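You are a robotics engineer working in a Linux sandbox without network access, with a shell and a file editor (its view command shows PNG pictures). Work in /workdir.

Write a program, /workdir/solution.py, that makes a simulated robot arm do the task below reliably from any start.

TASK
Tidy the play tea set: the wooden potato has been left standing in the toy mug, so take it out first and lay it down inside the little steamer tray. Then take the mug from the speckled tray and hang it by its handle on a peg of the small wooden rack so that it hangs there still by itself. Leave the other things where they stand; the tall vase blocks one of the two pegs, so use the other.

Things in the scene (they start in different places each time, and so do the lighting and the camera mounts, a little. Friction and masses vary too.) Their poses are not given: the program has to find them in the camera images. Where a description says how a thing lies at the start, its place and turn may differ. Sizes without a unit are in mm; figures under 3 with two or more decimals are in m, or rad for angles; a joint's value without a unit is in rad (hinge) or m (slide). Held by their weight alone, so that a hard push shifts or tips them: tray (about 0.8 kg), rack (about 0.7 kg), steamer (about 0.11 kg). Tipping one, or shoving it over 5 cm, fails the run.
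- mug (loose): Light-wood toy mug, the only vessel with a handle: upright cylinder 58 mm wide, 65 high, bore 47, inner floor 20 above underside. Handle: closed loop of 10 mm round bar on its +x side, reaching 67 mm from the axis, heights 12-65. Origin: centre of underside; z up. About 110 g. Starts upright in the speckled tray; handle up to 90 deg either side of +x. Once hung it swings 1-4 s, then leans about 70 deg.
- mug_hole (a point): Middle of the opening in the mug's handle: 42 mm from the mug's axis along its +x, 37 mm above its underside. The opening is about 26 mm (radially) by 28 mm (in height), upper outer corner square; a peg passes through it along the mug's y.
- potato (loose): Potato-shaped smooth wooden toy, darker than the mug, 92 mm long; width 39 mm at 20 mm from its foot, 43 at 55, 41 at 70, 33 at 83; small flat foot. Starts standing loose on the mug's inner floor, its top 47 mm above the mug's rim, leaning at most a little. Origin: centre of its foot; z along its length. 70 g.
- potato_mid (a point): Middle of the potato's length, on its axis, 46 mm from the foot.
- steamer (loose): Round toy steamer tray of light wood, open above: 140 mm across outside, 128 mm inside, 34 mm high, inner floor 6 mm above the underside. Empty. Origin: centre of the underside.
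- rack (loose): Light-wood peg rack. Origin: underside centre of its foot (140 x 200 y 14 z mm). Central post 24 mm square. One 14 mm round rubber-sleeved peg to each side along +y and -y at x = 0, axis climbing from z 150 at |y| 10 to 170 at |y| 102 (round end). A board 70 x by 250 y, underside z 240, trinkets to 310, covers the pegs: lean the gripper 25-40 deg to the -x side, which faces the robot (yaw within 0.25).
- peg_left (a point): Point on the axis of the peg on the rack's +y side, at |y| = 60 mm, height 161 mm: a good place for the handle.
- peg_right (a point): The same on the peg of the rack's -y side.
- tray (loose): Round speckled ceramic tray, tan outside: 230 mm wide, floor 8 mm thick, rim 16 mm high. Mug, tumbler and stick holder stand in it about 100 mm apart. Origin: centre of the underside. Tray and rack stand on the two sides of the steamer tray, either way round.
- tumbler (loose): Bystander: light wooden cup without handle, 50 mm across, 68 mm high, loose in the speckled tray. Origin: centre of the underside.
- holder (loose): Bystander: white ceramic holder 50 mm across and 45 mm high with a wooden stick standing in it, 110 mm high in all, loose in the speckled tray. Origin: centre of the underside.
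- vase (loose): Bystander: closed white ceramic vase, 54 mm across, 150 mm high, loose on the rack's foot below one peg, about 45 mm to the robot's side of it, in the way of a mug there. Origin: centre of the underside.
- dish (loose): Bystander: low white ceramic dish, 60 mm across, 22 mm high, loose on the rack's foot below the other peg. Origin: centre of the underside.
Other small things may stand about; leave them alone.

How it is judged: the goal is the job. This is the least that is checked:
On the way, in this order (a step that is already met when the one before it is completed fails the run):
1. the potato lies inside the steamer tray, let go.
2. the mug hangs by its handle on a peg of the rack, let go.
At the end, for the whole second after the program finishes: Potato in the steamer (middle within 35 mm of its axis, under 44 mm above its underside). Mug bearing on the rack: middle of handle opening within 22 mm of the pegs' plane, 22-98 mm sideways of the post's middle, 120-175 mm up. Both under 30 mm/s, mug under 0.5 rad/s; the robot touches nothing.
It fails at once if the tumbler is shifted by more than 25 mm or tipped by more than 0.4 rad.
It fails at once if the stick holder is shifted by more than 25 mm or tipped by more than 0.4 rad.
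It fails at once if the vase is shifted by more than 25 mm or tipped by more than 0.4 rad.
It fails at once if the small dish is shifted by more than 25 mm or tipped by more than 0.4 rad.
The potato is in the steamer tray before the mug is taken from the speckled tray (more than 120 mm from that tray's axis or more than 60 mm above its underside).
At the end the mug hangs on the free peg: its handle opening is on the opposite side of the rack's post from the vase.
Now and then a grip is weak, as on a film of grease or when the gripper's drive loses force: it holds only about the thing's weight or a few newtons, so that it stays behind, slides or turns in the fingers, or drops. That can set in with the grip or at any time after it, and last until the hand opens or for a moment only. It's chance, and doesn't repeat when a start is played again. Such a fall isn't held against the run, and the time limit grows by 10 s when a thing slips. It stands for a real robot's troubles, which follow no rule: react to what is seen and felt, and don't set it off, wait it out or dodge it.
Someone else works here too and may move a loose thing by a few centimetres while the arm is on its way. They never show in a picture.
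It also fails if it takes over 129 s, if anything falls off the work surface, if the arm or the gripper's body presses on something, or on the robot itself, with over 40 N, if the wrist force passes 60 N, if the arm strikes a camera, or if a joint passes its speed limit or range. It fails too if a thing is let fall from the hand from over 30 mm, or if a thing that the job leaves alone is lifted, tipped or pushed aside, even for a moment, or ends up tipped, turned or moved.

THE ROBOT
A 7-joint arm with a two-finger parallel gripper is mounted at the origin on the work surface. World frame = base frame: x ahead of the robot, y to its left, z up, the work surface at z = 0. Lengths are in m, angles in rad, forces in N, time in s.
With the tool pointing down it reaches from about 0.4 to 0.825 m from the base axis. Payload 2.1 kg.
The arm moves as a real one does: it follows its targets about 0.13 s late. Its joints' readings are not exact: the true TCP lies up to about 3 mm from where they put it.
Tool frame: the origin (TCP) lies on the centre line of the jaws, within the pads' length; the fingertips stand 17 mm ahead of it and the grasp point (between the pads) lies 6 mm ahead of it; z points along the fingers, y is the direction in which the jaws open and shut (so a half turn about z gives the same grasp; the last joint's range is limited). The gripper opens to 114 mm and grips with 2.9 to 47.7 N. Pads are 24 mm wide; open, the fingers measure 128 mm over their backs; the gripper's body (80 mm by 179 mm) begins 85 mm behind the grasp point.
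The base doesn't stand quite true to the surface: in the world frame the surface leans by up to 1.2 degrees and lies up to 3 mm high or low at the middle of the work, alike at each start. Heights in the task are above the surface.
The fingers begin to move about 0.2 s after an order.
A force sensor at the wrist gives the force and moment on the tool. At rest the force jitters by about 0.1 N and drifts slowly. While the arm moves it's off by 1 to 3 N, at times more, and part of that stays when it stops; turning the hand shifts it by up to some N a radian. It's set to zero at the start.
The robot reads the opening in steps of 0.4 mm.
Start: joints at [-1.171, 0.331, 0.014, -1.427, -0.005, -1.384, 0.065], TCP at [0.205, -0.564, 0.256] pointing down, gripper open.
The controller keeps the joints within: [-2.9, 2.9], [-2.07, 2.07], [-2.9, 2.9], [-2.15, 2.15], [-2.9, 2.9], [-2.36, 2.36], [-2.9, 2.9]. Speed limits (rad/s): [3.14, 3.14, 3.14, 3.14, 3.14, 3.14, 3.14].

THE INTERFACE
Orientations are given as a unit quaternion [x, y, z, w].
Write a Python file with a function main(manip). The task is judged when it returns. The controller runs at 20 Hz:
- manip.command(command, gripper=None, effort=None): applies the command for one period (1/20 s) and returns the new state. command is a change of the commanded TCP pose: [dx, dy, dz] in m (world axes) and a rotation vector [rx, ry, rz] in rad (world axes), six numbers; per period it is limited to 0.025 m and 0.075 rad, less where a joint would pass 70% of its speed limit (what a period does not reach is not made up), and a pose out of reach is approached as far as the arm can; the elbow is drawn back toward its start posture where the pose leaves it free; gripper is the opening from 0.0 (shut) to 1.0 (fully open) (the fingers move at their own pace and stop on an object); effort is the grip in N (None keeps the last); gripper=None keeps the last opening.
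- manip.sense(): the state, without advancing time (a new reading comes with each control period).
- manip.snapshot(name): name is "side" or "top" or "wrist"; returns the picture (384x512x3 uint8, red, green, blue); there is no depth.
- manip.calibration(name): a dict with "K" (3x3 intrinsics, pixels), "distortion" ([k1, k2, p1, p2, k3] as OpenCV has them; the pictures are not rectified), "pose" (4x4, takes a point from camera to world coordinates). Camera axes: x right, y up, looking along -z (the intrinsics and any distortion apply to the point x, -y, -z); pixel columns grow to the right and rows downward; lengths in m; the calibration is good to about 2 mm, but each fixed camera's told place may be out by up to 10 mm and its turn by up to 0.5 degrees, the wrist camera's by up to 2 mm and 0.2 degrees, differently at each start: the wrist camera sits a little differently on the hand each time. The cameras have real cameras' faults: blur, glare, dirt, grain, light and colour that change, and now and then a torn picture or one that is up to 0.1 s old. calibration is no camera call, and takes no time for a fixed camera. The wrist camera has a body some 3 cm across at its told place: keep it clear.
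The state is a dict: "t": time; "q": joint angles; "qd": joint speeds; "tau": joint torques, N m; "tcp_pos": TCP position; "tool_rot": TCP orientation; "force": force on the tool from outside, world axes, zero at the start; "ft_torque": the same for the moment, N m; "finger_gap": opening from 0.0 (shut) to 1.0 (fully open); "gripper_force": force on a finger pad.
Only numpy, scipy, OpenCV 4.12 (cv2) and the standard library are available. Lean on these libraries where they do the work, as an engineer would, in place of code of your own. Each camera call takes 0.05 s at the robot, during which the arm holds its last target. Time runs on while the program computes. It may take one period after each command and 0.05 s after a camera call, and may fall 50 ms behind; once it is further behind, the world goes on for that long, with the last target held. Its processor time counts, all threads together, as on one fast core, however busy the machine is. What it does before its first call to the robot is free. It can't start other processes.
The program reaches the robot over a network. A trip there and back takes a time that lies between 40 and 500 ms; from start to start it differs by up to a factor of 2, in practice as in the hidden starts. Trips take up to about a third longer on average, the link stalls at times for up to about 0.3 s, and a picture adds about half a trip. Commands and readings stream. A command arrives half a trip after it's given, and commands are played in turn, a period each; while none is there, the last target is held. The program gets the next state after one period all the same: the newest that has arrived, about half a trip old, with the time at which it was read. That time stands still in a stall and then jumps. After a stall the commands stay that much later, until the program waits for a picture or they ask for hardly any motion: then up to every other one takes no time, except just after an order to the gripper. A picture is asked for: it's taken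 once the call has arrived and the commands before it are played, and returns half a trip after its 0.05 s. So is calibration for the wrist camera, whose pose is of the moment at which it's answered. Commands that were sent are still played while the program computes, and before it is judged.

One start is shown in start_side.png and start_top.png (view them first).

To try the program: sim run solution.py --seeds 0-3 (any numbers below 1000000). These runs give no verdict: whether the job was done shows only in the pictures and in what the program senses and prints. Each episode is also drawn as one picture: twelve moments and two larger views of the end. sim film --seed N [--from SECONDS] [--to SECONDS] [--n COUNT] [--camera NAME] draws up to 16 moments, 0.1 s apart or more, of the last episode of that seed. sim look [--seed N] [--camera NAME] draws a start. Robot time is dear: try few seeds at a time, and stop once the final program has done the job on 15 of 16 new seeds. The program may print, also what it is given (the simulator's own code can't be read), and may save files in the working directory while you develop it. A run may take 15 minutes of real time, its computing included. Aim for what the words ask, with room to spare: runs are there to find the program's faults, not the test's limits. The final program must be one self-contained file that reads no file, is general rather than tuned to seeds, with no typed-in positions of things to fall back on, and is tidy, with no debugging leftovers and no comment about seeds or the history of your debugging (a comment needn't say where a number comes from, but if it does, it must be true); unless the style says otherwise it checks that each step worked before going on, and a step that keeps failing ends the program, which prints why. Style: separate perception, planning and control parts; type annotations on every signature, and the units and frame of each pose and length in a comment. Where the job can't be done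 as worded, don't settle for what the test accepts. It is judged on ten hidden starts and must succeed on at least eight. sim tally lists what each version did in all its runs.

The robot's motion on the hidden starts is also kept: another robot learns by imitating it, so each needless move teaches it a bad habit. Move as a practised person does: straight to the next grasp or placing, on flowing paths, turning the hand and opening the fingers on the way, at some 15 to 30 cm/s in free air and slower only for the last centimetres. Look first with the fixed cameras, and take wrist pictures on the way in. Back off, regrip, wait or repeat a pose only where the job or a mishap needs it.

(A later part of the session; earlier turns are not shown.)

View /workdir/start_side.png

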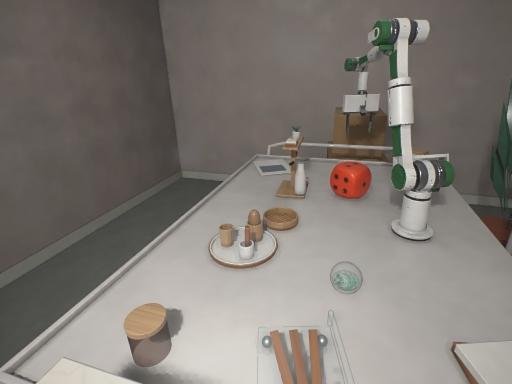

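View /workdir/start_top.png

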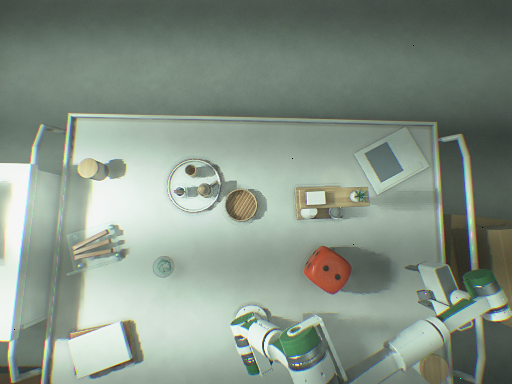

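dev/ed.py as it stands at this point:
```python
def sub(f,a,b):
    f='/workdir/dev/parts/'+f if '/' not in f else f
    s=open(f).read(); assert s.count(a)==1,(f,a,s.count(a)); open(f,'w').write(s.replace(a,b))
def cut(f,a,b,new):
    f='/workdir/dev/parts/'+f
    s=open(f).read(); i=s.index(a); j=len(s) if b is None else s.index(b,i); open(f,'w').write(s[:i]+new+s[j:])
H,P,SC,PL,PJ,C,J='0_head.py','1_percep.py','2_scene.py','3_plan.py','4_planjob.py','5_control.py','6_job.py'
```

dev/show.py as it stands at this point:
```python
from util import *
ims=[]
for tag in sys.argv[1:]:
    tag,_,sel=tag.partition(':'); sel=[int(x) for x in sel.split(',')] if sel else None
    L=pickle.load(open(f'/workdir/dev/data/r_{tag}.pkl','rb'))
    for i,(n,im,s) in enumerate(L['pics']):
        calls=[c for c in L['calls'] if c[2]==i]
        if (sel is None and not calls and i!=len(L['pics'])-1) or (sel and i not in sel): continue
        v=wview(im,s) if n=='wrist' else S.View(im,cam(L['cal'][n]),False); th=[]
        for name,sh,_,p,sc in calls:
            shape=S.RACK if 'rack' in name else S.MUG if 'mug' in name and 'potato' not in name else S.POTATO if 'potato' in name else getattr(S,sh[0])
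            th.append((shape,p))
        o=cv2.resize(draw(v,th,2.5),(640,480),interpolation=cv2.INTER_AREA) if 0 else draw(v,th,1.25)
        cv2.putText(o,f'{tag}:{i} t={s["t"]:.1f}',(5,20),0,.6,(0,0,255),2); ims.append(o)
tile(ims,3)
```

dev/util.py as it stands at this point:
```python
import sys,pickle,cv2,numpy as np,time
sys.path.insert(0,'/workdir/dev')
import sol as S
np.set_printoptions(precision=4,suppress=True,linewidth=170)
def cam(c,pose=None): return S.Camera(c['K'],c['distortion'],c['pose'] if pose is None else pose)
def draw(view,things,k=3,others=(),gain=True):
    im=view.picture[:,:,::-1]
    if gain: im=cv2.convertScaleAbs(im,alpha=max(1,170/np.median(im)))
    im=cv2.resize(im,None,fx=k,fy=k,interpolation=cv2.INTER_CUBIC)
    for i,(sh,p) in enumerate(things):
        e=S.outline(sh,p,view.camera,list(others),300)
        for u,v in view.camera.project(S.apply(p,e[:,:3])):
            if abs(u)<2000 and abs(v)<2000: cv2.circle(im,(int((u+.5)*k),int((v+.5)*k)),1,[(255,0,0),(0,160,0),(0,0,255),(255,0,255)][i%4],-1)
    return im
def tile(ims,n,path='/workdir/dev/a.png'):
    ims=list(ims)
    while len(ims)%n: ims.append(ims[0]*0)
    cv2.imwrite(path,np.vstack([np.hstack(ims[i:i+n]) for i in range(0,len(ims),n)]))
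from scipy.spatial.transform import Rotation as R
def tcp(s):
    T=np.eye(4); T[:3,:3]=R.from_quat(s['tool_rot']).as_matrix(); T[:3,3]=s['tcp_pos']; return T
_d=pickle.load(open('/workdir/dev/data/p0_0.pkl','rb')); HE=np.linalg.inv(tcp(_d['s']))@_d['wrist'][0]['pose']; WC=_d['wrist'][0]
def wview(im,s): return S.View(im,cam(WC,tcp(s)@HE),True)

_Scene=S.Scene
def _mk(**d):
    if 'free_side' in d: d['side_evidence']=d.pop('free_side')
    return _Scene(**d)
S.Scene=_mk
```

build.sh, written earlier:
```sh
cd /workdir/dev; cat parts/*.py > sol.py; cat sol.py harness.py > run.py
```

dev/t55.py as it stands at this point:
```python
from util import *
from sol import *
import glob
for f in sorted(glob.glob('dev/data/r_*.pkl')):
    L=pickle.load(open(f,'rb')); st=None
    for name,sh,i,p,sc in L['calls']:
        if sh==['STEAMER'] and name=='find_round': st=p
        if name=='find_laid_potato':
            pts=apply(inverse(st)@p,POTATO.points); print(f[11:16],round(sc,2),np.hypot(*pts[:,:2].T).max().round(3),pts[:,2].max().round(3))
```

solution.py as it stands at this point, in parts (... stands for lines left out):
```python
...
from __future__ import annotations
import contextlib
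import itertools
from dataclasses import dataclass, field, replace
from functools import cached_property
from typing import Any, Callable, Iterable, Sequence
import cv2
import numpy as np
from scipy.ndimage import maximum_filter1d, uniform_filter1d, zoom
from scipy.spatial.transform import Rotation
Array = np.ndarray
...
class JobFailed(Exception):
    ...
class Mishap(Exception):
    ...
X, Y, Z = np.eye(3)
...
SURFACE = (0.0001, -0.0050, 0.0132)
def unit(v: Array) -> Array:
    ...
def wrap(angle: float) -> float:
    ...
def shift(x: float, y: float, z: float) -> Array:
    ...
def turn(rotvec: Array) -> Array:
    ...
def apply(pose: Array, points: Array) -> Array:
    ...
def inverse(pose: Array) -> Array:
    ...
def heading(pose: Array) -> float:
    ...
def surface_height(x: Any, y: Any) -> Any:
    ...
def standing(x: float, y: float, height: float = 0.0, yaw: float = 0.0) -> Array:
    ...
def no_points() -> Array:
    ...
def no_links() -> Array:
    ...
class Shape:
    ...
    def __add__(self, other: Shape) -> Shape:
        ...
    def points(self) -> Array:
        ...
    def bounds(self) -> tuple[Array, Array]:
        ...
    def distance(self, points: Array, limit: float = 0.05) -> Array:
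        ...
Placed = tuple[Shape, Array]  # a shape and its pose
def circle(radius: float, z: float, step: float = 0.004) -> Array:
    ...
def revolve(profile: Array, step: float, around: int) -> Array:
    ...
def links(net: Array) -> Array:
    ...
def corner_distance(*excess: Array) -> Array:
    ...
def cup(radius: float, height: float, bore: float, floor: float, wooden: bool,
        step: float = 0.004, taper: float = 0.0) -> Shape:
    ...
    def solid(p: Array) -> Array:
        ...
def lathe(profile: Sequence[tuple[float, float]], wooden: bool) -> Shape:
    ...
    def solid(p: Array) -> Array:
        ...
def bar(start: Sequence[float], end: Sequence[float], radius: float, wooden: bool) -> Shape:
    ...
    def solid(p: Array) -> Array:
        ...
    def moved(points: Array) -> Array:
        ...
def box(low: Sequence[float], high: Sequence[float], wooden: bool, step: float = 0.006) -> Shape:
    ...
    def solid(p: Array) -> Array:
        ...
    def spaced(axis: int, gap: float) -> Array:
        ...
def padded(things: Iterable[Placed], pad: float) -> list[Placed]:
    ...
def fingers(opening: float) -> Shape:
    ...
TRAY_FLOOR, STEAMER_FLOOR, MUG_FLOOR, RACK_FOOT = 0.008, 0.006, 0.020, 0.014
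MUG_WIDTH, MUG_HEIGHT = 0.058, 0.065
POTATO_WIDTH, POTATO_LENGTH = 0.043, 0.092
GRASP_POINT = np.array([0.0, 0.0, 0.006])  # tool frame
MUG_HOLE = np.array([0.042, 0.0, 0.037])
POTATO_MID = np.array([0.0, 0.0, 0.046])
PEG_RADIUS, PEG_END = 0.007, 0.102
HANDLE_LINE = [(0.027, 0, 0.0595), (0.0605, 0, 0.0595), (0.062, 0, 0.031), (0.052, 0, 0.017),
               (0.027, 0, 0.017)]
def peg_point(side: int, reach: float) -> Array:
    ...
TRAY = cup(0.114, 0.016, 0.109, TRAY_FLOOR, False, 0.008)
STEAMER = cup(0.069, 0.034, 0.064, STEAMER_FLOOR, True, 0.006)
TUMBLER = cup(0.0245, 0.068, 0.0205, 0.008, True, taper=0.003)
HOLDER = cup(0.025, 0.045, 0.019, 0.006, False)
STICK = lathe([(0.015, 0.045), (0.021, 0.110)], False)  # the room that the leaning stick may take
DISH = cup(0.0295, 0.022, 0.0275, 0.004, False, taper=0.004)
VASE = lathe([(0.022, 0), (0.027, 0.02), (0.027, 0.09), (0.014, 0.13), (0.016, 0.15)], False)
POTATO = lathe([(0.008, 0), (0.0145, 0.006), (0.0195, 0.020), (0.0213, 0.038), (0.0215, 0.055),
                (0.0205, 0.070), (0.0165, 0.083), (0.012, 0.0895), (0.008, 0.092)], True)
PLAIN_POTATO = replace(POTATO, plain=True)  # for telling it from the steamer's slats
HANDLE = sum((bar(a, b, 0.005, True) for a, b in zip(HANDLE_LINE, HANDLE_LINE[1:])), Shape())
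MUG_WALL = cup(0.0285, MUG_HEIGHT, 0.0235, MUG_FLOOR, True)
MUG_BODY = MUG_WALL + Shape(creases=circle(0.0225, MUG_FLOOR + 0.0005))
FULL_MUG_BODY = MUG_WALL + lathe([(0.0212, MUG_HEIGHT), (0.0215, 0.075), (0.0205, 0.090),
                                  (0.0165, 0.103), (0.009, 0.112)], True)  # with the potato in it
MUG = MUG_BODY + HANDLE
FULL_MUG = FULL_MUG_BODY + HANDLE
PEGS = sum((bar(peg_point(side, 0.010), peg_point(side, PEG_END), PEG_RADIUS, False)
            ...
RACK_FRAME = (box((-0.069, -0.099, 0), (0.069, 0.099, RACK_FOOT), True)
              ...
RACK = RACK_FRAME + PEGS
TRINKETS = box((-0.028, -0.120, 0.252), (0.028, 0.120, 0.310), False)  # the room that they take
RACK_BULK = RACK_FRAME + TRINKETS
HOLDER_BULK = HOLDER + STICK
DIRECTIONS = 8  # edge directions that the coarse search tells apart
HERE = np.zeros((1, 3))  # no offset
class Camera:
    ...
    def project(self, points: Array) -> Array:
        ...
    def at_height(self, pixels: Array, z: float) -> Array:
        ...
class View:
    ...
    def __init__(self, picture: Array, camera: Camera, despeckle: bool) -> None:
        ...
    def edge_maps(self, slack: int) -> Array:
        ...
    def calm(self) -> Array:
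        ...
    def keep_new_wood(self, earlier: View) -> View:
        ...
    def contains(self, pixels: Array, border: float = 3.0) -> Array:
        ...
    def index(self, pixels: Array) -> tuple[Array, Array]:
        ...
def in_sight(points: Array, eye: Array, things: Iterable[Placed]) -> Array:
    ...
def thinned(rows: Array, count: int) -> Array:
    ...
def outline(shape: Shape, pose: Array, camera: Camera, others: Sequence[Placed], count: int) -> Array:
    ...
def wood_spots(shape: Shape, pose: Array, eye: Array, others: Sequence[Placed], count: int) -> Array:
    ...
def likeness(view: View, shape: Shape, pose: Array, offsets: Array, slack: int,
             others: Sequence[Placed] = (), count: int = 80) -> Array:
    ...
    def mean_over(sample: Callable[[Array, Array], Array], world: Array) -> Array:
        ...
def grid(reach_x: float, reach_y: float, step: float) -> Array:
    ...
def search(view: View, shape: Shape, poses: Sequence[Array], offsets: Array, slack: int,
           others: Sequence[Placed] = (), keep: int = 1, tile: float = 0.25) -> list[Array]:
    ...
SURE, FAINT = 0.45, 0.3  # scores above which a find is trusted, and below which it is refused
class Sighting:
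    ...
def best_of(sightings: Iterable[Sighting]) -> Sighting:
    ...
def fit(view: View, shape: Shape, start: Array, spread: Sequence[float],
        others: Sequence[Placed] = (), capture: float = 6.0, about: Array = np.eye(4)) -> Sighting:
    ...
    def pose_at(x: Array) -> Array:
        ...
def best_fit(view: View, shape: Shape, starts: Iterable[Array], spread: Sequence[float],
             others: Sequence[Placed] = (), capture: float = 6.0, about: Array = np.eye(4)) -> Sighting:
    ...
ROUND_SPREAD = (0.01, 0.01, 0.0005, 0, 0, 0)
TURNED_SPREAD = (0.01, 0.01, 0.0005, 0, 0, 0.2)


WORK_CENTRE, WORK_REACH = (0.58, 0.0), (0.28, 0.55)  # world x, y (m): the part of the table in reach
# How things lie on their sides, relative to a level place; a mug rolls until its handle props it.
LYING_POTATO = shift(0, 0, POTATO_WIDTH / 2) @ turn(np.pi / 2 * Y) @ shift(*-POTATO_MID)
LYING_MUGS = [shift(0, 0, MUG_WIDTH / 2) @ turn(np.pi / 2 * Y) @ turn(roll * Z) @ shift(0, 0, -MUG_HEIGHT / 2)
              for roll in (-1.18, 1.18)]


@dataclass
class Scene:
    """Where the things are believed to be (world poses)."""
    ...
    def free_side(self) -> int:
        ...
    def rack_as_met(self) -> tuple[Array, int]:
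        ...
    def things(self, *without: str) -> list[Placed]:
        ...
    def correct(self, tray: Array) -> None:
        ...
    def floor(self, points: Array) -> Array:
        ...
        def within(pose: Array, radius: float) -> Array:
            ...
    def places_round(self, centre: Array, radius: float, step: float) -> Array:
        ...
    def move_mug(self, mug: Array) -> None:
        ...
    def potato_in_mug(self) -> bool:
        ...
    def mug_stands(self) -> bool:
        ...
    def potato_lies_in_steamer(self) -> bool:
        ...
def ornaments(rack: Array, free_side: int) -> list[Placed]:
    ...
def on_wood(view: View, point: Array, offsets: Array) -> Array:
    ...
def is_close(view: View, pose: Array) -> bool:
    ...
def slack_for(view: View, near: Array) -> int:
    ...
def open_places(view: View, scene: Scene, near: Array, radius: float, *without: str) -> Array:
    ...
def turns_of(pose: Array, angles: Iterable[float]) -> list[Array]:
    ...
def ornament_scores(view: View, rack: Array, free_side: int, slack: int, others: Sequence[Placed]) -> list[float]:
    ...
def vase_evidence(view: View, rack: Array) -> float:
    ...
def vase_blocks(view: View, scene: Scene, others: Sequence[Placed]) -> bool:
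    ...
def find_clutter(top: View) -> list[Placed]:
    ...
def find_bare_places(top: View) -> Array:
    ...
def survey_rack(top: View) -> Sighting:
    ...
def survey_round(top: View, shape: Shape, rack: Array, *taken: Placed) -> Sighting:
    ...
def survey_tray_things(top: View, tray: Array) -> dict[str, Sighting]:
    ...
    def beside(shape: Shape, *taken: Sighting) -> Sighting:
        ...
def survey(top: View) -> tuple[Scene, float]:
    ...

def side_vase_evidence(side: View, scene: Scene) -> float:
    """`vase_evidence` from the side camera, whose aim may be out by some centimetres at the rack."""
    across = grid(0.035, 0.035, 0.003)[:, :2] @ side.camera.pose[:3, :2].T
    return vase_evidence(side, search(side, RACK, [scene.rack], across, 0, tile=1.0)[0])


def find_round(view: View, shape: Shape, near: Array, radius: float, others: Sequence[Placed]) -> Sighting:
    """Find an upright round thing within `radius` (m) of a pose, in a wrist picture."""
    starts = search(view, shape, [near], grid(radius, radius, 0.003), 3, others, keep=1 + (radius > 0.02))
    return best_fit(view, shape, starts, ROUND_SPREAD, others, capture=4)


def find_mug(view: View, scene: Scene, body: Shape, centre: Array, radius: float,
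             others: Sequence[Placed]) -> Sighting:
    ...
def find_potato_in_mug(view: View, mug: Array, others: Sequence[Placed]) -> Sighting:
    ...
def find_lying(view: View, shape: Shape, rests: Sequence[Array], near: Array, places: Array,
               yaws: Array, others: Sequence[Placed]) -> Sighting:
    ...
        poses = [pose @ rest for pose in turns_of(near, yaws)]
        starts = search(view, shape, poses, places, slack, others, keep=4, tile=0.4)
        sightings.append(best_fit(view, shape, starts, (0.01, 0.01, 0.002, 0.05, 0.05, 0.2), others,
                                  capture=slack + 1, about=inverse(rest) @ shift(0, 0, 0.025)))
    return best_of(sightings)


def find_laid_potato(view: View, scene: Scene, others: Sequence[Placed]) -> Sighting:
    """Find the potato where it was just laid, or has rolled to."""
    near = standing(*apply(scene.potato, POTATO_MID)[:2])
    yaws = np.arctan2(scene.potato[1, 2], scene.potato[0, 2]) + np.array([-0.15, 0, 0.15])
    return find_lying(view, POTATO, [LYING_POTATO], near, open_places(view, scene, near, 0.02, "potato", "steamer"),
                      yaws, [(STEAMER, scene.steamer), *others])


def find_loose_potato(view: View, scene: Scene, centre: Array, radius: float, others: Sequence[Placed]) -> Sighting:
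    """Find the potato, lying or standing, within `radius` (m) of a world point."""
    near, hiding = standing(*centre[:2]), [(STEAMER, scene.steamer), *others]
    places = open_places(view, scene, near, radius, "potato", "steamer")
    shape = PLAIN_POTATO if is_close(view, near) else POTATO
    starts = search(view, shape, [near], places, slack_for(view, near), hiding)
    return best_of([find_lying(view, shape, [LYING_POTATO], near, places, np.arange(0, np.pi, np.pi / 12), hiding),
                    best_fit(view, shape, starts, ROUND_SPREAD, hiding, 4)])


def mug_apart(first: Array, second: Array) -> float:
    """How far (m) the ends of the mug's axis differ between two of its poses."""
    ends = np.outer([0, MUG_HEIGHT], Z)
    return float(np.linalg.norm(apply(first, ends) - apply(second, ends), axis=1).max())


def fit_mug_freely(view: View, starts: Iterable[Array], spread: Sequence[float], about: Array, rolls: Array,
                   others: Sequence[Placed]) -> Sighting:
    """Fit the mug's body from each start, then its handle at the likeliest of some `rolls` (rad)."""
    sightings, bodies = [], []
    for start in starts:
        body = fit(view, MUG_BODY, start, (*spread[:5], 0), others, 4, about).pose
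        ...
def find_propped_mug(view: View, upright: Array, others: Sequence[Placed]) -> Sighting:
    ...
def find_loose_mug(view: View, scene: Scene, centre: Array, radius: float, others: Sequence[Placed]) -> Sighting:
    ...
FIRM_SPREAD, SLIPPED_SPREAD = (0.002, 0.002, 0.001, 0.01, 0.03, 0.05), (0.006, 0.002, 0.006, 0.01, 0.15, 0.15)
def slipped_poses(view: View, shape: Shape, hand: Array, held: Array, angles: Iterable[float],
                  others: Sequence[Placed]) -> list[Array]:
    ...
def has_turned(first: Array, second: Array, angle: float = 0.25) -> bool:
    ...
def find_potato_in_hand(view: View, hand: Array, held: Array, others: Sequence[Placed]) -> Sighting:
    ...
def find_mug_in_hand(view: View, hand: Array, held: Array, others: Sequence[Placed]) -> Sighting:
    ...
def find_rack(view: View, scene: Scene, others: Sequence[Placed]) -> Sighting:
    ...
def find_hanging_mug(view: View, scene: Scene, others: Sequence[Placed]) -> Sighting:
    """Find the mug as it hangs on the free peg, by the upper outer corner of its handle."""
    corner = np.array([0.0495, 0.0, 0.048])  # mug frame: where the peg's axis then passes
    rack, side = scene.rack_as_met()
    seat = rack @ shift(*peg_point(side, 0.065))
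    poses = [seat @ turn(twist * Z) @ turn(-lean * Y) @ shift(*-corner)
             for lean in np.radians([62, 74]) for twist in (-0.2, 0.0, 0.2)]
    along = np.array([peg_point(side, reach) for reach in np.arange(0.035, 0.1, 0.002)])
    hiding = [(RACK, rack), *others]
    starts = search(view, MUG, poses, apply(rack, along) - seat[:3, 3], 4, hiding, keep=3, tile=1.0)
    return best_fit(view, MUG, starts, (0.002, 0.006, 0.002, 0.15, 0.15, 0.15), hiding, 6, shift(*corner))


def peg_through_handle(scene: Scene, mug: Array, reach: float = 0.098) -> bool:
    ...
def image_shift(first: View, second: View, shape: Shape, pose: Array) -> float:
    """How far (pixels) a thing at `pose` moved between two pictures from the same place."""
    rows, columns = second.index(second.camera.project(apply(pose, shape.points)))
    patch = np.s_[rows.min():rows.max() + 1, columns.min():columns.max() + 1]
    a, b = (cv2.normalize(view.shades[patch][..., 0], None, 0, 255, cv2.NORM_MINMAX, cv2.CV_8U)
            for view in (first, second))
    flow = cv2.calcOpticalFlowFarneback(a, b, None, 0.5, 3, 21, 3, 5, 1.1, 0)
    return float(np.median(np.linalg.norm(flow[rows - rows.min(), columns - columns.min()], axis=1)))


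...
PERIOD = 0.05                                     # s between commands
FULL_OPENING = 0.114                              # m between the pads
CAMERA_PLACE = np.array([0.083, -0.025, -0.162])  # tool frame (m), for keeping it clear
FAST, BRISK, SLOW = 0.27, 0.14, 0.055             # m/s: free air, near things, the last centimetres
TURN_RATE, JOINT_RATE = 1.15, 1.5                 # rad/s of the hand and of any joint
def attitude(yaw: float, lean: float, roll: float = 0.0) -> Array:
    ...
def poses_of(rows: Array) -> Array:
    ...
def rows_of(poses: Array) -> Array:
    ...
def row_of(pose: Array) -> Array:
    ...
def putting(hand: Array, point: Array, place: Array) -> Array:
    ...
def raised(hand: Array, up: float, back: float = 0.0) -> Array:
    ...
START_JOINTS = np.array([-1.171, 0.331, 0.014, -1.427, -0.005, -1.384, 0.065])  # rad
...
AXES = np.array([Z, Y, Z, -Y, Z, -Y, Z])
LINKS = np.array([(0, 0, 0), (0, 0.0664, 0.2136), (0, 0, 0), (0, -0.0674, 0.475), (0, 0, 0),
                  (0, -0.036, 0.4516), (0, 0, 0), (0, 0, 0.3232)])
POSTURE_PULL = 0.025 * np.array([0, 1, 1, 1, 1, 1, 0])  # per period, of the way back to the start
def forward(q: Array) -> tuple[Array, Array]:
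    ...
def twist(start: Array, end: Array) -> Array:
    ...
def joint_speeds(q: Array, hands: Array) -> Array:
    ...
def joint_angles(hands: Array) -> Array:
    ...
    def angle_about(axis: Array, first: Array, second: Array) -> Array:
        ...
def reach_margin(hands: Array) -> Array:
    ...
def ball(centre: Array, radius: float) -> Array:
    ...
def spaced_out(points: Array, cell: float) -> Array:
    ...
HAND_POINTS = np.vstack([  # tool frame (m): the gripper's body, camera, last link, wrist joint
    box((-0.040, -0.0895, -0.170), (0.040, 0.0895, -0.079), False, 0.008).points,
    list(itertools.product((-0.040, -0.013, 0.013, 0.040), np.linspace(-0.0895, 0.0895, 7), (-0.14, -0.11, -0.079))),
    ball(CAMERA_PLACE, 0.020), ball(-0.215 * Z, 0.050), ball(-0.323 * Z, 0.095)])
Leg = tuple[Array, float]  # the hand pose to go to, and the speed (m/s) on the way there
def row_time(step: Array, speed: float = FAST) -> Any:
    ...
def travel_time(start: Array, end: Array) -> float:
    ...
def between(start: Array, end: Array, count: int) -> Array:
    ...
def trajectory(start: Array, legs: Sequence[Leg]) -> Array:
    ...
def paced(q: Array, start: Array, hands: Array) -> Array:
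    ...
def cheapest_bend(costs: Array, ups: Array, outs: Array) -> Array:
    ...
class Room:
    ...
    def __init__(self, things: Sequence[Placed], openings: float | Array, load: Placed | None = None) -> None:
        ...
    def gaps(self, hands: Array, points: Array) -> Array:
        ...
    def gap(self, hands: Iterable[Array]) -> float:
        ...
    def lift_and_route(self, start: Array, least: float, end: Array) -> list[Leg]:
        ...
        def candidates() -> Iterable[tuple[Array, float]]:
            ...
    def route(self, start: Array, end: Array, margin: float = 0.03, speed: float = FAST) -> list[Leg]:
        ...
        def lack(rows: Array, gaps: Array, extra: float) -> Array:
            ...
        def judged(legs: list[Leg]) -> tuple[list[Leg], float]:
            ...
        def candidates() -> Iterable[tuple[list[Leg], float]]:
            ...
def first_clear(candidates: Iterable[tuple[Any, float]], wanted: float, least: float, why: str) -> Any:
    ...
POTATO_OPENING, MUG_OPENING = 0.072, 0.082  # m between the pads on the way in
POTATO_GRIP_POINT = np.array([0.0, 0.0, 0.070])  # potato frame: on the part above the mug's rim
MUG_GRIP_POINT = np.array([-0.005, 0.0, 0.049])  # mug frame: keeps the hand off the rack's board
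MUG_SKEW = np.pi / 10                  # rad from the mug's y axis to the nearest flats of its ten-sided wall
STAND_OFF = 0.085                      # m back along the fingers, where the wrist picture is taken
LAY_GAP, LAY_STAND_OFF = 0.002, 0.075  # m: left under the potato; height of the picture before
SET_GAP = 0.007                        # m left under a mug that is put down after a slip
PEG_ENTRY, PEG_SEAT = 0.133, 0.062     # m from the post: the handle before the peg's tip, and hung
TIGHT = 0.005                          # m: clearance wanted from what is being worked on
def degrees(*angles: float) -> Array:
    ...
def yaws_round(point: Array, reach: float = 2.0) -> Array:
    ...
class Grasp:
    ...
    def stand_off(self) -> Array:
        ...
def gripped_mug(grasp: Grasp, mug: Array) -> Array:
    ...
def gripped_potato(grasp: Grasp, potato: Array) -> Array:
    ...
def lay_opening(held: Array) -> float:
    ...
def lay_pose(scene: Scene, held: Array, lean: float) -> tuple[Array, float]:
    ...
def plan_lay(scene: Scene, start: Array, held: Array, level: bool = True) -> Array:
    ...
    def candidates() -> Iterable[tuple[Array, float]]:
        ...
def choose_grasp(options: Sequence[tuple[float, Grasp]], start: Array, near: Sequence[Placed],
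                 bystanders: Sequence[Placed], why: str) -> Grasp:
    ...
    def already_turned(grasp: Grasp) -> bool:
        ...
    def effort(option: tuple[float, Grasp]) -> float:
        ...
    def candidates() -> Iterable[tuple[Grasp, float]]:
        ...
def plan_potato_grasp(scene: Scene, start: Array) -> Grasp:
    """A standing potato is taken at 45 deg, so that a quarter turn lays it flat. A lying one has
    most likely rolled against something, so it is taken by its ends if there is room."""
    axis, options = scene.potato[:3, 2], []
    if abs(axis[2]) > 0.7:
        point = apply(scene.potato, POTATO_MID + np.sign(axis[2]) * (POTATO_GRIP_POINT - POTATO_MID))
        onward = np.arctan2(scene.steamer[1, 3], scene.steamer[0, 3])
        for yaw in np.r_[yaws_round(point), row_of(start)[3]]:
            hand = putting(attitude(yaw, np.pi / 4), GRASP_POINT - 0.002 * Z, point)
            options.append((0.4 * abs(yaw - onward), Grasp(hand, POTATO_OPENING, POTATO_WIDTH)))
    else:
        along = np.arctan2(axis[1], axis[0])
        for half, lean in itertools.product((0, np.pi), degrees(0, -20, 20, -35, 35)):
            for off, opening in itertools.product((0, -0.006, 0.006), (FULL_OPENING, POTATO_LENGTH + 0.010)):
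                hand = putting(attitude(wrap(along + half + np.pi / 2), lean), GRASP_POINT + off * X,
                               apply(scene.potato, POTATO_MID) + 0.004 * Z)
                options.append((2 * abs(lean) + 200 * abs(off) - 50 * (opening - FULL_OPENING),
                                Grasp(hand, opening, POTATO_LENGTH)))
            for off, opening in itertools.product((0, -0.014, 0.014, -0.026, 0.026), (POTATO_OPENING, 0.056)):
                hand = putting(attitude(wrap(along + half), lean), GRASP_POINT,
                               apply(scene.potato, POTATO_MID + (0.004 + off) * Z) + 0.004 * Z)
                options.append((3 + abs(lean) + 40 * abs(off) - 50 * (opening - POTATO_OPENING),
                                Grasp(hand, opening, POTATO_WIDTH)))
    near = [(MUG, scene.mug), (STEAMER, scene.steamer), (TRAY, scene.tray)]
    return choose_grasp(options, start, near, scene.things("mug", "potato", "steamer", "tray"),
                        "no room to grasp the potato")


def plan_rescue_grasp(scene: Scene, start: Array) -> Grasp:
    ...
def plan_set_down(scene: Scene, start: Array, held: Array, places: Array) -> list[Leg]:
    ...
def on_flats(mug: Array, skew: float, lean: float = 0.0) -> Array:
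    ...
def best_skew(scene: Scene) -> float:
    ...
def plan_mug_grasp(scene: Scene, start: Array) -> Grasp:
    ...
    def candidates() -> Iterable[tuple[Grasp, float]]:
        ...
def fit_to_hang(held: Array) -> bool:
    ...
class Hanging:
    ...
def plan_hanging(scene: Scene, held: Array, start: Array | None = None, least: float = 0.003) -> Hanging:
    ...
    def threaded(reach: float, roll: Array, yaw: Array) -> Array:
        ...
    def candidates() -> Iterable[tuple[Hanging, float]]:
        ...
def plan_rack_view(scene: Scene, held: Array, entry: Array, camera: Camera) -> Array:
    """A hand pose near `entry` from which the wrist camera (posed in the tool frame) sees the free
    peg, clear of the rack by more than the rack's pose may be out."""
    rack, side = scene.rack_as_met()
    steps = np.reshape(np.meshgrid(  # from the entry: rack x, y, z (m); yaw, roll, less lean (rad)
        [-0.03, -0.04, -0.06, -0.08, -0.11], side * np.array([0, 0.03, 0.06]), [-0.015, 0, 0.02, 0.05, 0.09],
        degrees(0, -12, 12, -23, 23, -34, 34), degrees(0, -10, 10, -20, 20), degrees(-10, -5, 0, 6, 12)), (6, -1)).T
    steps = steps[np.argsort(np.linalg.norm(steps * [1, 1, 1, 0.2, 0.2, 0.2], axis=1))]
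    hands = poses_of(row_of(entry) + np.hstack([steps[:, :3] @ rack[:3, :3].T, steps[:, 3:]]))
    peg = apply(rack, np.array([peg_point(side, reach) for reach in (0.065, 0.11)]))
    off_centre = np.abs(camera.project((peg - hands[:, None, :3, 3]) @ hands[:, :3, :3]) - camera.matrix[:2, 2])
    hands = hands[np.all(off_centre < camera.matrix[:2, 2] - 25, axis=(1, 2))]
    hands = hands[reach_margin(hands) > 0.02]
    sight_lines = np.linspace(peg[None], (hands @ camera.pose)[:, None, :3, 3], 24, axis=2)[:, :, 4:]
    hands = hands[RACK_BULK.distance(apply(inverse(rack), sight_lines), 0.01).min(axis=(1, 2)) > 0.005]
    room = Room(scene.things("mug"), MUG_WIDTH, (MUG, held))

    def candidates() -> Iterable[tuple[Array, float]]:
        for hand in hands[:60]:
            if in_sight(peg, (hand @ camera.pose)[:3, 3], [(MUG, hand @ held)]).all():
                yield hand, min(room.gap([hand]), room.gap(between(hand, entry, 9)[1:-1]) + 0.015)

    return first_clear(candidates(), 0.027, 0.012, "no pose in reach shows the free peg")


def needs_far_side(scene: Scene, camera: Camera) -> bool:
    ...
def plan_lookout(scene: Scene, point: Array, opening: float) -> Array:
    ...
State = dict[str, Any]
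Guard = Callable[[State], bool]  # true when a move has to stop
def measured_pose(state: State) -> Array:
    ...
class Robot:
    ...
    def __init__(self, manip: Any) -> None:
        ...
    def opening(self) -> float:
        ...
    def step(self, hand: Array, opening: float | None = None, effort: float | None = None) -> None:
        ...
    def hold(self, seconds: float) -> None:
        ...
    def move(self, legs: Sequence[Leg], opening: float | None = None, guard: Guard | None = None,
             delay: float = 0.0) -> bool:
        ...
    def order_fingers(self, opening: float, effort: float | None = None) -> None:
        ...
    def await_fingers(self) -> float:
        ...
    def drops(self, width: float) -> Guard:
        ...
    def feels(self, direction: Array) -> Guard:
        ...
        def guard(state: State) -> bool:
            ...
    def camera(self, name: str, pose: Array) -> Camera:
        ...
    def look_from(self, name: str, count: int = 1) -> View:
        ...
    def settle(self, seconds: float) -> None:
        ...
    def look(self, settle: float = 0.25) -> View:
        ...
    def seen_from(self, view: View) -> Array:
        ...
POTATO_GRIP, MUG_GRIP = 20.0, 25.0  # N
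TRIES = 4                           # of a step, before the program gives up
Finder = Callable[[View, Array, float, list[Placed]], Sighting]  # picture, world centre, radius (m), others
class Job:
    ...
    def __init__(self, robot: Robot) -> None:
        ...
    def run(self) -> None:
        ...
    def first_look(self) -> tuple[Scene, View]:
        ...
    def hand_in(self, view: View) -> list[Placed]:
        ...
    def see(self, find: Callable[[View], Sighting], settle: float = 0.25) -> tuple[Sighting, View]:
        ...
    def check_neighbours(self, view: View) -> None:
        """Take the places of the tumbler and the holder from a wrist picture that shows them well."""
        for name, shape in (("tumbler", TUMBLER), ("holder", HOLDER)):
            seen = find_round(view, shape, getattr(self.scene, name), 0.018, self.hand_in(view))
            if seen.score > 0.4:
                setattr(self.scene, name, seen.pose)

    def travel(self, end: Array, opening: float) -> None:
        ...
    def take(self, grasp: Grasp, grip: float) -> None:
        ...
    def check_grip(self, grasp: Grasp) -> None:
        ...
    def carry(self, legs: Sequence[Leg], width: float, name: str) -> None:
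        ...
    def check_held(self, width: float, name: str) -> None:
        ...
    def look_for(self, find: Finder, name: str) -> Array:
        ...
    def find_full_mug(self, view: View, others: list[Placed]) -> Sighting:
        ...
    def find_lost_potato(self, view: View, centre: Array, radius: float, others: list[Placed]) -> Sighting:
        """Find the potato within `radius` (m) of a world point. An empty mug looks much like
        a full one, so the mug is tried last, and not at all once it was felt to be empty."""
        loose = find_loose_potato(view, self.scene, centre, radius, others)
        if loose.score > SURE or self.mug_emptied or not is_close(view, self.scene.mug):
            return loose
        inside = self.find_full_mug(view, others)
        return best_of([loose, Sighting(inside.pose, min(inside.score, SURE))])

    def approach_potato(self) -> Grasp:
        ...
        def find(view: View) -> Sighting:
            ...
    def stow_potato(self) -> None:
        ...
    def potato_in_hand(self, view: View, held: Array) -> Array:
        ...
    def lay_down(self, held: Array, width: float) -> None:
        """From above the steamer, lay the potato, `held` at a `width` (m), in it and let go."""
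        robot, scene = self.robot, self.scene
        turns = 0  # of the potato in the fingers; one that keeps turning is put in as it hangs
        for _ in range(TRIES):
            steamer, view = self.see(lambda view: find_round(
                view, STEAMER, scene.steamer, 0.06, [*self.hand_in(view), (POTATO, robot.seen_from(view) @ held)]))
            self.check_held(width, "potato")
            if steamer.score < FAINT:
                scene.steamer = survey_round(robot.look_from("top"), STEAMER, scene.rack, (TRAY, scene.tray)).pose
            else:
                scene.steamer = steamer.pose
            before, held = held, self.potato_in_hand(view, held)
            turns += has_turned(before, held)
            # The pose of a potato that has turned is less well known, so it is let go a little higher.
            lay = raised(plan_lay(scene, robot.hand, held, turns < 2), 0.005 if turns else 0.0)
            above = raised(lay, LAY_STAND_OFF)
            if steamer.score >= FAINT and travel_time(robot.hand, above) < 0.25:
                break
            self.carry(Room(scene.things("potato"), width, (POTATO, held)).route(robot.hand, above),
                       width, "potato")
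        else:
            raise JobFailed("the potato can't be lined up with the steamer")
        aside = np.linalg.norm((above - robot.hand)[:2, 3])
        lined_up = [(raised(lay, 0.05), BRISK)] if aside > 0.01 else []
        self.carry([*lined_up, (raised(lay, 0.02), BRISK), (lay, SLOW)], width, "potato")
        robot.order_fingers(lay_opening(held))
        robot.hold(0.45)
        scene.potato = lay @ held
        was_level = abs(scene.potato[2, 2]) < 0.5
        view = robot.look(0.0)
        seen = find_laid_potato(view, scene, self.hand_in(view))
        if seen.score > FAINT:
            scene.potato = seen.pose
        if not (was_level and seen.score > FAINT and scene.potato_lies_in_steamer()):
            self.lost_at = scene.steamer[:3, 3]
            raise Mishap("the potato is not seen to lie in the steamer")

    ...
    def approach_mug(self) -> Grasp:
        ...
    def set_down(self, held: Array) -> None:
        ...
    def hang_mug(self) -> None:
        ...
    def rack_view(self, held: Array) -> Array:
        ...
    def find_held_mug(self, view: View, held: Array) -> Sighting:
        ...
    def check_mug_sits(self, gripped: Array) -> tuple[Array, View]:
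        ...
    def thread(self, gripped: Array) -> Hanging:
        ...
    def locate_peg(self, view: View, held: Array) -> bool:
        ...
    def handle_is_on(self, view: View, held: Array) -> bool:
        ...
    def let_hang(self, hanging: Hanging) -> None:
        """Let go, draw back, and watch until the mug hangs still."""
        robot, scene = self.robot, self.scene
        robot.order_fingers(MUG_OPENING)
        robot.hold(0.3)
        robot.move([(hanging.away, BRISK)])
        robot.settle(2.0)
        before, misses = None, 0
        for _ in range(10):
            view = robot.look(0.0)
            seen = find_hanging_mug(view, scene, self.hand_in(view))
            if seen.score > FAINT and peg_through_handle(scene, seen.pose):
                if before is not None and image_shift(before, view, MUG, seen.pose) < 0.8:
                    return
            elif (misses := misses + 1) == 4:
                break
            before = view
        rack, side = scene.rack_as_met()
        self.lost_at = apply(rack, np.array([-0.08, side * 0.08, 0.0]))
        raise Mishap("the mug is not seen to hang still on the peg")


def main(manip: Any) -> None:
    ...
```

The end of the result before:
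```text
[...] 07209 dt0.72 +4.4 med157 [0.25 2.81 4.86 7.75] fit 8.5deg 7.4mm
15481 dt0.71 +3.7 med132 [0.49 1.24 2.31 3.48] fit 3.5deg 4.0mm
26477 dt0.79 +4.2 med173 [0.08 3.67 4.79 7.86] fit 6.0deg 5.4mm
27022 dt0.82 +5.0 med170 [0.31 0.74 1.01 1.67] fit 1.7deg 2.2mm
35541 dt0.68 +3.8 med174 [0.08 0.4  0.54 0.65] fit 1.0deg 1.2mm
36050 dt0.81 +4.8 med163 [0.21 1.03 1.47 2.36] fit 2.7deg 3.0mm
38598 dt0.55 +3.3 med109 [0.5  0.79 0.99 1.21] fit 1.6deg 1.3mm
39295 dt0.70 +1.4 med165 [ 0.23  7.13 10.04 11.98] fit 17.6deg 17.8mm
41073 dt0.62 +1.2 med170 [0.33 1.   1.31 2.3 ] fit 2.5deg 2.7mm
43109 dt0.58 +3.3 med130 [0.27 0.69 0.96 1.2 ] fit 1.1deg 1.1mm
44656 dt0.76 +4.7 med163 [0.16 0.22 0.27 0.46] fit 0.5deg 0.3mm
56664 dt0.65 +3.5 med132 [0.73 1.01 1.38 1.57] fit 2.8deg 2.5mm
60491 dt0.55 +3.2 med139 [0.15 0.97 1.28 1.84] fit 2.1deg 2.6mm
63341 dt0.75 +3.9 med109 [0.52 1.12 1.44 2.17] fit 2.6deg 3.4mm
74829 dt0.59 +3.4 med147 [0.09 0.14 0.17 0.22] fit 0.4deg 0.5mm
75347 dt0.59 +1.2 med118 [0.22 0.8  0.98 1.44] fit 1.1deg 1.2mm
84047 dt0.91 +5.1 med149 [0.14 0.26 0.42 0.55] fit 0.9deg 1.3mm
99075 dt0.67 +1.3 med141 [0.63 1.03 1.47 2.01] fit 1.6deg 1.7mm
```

```bash
cd /workdir/dev; python3 - <<'E'
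from ed import *
sub(SC,'''"""How far (pixels) a thing at `pose` moved between two pictures from the same place."""''','''"""How far (pixels) the most moved parts of a thing at `pose` went between two pictures from the same place."""''')
sub(SC,"np.median(np.linalg.norm(flow[rows - rows.min(), columns - columns.min()], axis=1)))","np.percentile(np.linalg.norm(flow[rows - rows.min(), columns - columns.min()], axis=1), 90))")
cut(J,'''        """Let go, draw back, and watch until''',"        rack, side = scene.rack_as_met()",'''        """Let go, draw back, and watch until the mug hangs still. Two pictures may catch a swing
        at the same point, so three in a row have to agree."""
        robot, scene = self.robot, self.scene
        robot.order_fingers(MUG_OPENING)
        robot.hold(0.3)
        robot.move([(hanging.away, BRISK)])
        robot.settle(2.0)
        views, misses, deadline = [], 0, robot.state["t"] + LONGEST_SWING
        while misses < 4:
            view = robot.look(0.0)
            seen = find_hanging_mug(view, scene, self.hand_in(view))
            if seen.score < FAINT or not peg_through_handle(scene, seen.pose):
                misses += 1
                continue
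            if len(views) == 2 and all(image_shift(earlier, view, MUG, seen.pose) < 0.8 for earlier in views):
                return
            if robot.state["t"] > deadline:
                raise JobFailed("the mug is on the peg, but is not seen to come to rest")
            views, misses = [*views[-1:], view], 0
''')
sub(J,"the mug is not seen to hang still on the peg","the mug is not seen on the peg")
sub(J,"""TRIES = 4 ""","""LONGEST_SWING = 15.0                # s allowed for the hung mug to come to rest
TRIES = 4 """)
E
sh build.sh; awk 'length>120' sol.py; cd ..; echo "[(1,38,5,0.8)]" > dev/fault.txt; sim run dev/run.py --seeds 301; echo "[]" > dev/fault.txt
```

```text
seed 301: ran (25.92 s, 3.06 s of it while the program computed)
  peaks (forces smoothed over 0.04 s; joint_speed as a share of its limit): {'wrist_N': 1.3, 'joint_speed': 0.44}; upsets: ['steamer was moved 23 mm at 5.0 s']
  printed:
      survey 0.31 side -0.15 steamer=[418. -75.]/0.00 mug=[486. 191.]/0.62 rack=[ 592. -325.]/0.22 cpu=1.30
        0.0 side_vase_evidence -0.11
        5.8 roundTRAY #2 s=0.76 p=[496 153   0] h=0.00
        5.8 mugFULL_MUG_BODY #2 s=0.58 p=[488 210   8] h=0.61
        5.8 potato_in_mug #2 s=0.62 p=[488 210  28] h=0.61
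            lay [-87.   0.  45.] cpu=0.05
            grip 41.9 19.9 off [-0.2 -0.3 -0.1]
       FAULT 0.8
       11.6 roundSTEAMER #3 s=0.72 p=[439 -45  -2] h=0.00
    Try 1 to lay the potato in the steamer: the potato slipped out of the fingers.
       11.6 loose_potato #4 s=0.22 p=[ 434 -252   16] h=1.97 z=[ 1.    0.01 -0.01] cpu=0.5
       16.0 roundSTEAMER #5 s=0.70 p=[435 -44  -2] h=0.00
       16.0 loose_potato #5 s=0.38 p=[475 -67   3] h=0.00 cpu=0.5
       16.0 loose_potato #6 s=0.13 p=[473 -31   3] h=0.00 cpu=0.4
            off [ 0.6 -2.6  0.1]
       19.2 roundSTEAMER #7 s=0.70 p=[434 -46  -3] h=0.00
       19.2 loose_potato #7 s=0.26 p=[382 -82  25] h=2.03 z=[ 0.99 -0.12 -0.01] cpu=0.6
       19.2 loose_potato #8 s=0.22 p=[269 171  23] h=2.09 z=[ 0.93  0.37 -0.  ] cpu=0.4
       23.0 roundSTEAMER #9 s=0.78 p=[435 -43  -3] h=0.00
       23.0 loose_potato #9 s=0.41 p=[ 528 -299    8] h=0.00 cpu=0.5
    Stopped: no room to grasp the potato.
    log 62440
seed 301 drawn, picture: /workdir/pics/film_56_301.png
1 run
```

```bash
cd /workdir/dev; python3 show.py 62440:3,4,5,6,7,9
```

View /workdir/dev/a.png

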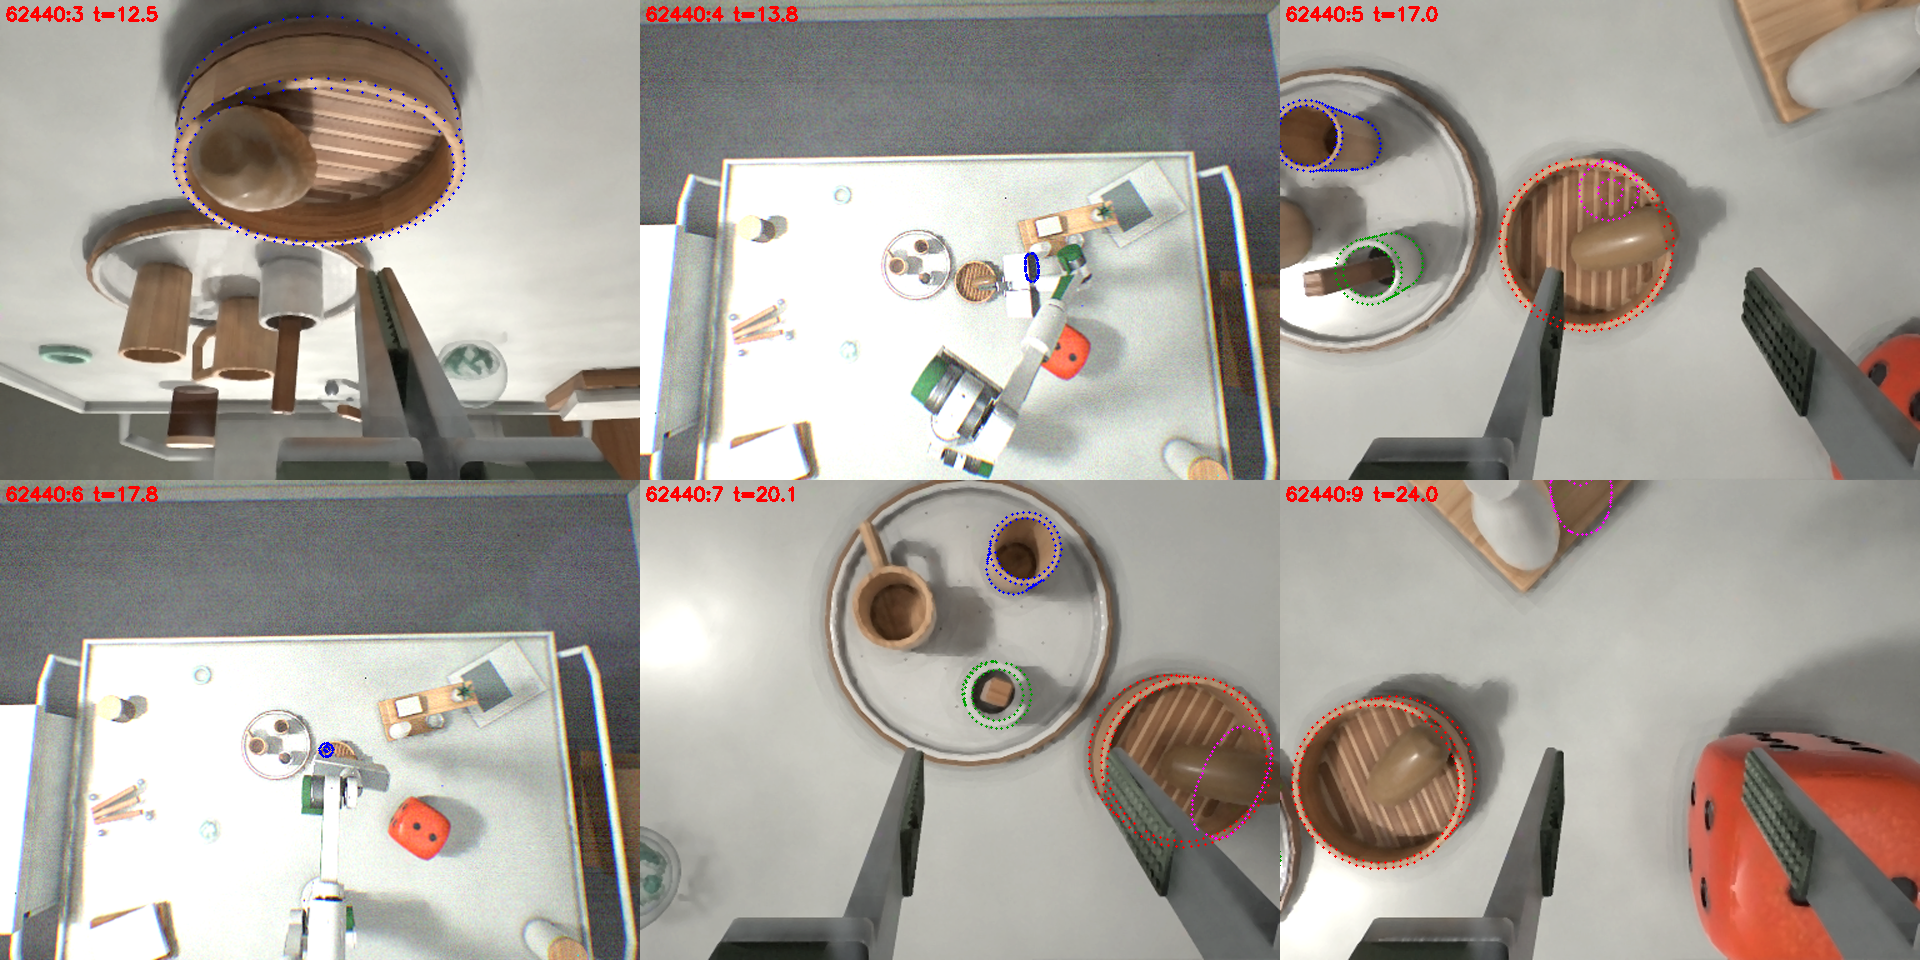

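```bash
cd /workdir/dev; python3 - <<'E'
from ed import *
sub(SC,"""LYING_MUGS = [""","""PROPPED_POTATOES = [shift(0, 0, 0.02 + 0.027 * np.sin(tilt)) @ turn((np.pi / 2 - tilt) * Y) @ shift(*-POTATO_MID)
                    for tilt in (0.4, 0.7)]  # one end up, as on the steamer's rim
LYING_MUGS = [""")
cut(SC,"def find_loose_potato(","def mug_apart(",'''def find_loose_potato(view: View, scene: Scene, centre: Array, radius: float, others: Sequence[Placed]) -> Sighting:
    """Find the potato within `radius` (m) of a world point: lying, standing or propped on the steamer's rim."""
    near, hiding = standing(*centre[:2]), [(STEAMER, scene.steamer), *others]
    places = open_places(view, scene, near, radius, "potato", "steamer")
    shape, yaws = PLAIN_POTATO if is_close(view, near) else POTATO, np.arange(0, 2 * np.pi, np.pi / 12)
    starts = search(view, shape, [near], places, slack_for(view, near), hiding)
    found = best_of([find_lying(view, shape, [LYING_POTATO], near, places, yaws[:12], hiding),
                     best_fit(view, shape, starts, ROUND_SPREAD, hiding, 4)])
    if shape is PLAIN_POTATO and found.score < SURE + 0.1:
        by_rim = places[np.linalg.norm(places + (near - scene.steamer)[:3, 3], axis=1) < 0.11]
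        propped = find_lying(view, shape, PROPPED_POTATOES, near, by_rim, yaws, hiding)
        if propped.score > found.score + 0.05:
            return propped
    return found


''')
sub(PJ,"""        for half, lean in itertools.product((0, np.pi), degrees(0, -20, 20, -35, 35)):
            for off, opening in itertools.product((0, -0.006, 0.006), (FULL_OPENING, POTATO_LENGTH + 0.010)):
""","""        end_openings = (FULL_OPENING, POTATO_LENGTH + 0.010) if abs(axis[2]) < 0.2 else ()
        for half, lean in itertools.product((0, np.pi), degrees(0, -20, 20, -35, 35)):
            for off, opening in itertools.product((0, -0.006, 0.006), end_openings):
""")
sub(PJ,"so it is taken by its ends if there is room.","so if it lies flat it is taken by its ends if there is room.")
E
sh build.sh; awk 'length>120' sol.py; cat > t57.py <<'E'
from util import *
from sol import *
import glob
ims=[]
for f in sorted(glob.glob('dev/data/r_*.pkl')):
    L=pickle.load(open(f,'rb'))
    if 'scene' not in L: continue
    try: sc=S.Scene(**dict(L['scene']))
    except Exception as e: continue
    done=set()
    for name,sh,i,p,s in L['calls']:
        if name=='find_round' and sh==['TRAY'] and s>.3: sc.correct(p)
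        if name=='find_round' and sh==['STEAMER'] and s>.45: sc.steamer=p
        if name in('find_loose_potato','find_laid_potato') and L['pics'][i][0]=='wrist' and i not in done:
            done.add(i); v=wview(*L['pics'][i][1:]); st=L['pics'][i][2]; t=time.process_time()
            r=find_loose_potato(v,sc,sc.steamer[:3,3] if 'laid' in name else apply(p,POTATO_MID),.25,[(fingers(st['finger_gap']*.114),tcp(st))]); t=time.process_time()-t
            sc.potato=r.pose; g=''
            if not sc.potato_lies_in_steamer():
                try: G=plan_potato_grasp(sc,tcp(st)); g=f'grasp {np.degrees(row_of(G.hand)[3:]).round()} {G.opening} {G.width}'; h=gripped_potato(G,sc.potato); l=plan_lay(sc,raised(G.hand,.07),h); g+=f' lay {np.degrees(row_of(l)[3:]).round()}'
                except JobFailed as e: g+=str(e)
            print(f[11:16],i,name[5:9],f'{s:.2f} -> {r.score:.2f} tilt{np.degrees(np.arcsin(abs(r.pose[2,2]))):.0f} d{np.linalg.norm(apply(p,POTATO_MID)-apply(r.pose,POTATO_MID))*1000:.0f} cpu{t:.1f}',g)
            if .15<abs(r.pose[2,2])<.95: ims.append(cv2.putText(draw(v,[(POTATO,r.pose)],1),f'{f[11:16]}:{i} {r.score:.2f}',(3,15),0,.5,(0,0,255)))
tile(ims,3)
E
cd ..; python3 dev/t57.py
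```

View /workdir/dev/a.png

```text
04461 3 laid 0.43 -> 0.33 tilt0 d24 cpu3.7 
07209 4 loos 0.55 -> 0.49 tilt3 d1 cpu3.8 
15481 4 laid 0.24 -> 0.39 tilt24 d94 cpu4.1 no room to grasp the potato
15481 5 laid 0.54 -> 0.48 tilt1 d1 cpu3.7 
26477 3 loos 0.55 -> 0.39 tilt2 d12 cpu4.0 
27022 3 loos 0.57 -> 0.36 tilt0 d4 cpu4.0 
32278 5 loos 0.65 -> 0.45 tilt2 d22 cpu4.1 
35541 3 loos 0.61 -> 0.28 tilt2 d71 cpu4.4 grasp [-47.   0.   0.] 0.114 0.092 lay [-47.   0.   0.]
36050 3 loos 0.53 -> 0.36 tilt0 d80 cpu4.0 grasp [147.   0.   0.] 0.114 0.092 lay [147.   0.   0.]
38598 3 laid 0.57 -> 0.38 tilt89 d150 cpu4.4 no room to grasp the potato
39295 4 loos 0.55 -> 0.44 tilt1 d6 cpu3.6 
41073 4 loos 0.59 -> 0.74 tilt1 d145 cpu1.2 grasp [-131.    0.    0.] 0.114 0.092 lay [-73.   0.   5.]
43109 4 loos 0.48 -> 0.51 tilt0 d1 cpu1.7 grasp [7. 0. 0.] 0.072 0.043 lay [7. 0. 0.]
44656 6 laid 0.56 -> 0.42 tilt2 d7 cpu3.9 
51094 4 laid 0.47 -> 0.45 tilt2 d8 cpu3.9 
56664 4 laid 0.48 -> 0.43 tilt1 d72 cpu3.7 no room to grasp the potato
60491 5 laid 0.51 -> 0.40 tilt1 d10 cpu3.6 
62440 5 loos 0.38 -> 0.29 tilt1 d253 cpu1.9 grasp [13.  0.  0.] 0.072 0.043 lay [13.  0.  0.]
62440 7 loos 0.26 -> 0.33 tilt39 d26 cpu1.4 grasp [-71.   0.   0.] 0.072 0.043 lay [-6.  0. 35.]
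62440 9 loos 0.41 -> 0.39 tilt89 d0 cpu1.0 no room to grasp the potato
63341 4 loos 0.29 -> 0.30 tilt1 d1 cpu1.7 grasp [-10.   0.  35.] 0.072 0.043 lay [-23.   0.  35.]
63341 6 loos 0.72 -> 0.72 tilt1 d0 cpu0.7 grasp [-38.   0.   0.] 0.114 0.092 lay [-69.   0.   5.]
63341 8 laid 0.65 -> 0.58 tilt1 d4 cpu1.0 
74829 2 loos 0.66 -> 0.29 tilt89 d198 cpu1.5 grasp [-54.   0. -45.] 0.072 0.043 lay [14.  0. 40.]
75347 3 loos 0.50 -> 0.39 tilt0 d8 cpu4.2 
81723 3 loos 0.68 -> 0.39 tilt1 d68 cpu1.9 no room to grasp the potato
81723 4 loos 0.54 -> 0.51 tilt4 d4 cpu1.8 no room to grasp the potato
84047 5 laid 0.49 -> 0.46 tilt1 d68 cpu3.2 grasp [35.  0.  0.] 0.072 0.043 lay [35.  0.  0.]
98879 4 laid 0.53 -> 0.52 tilt3 d0 cpu3.4 
99075 4 loos 0.52 -> 0.38 tilt0 d13 cpu4.1
```

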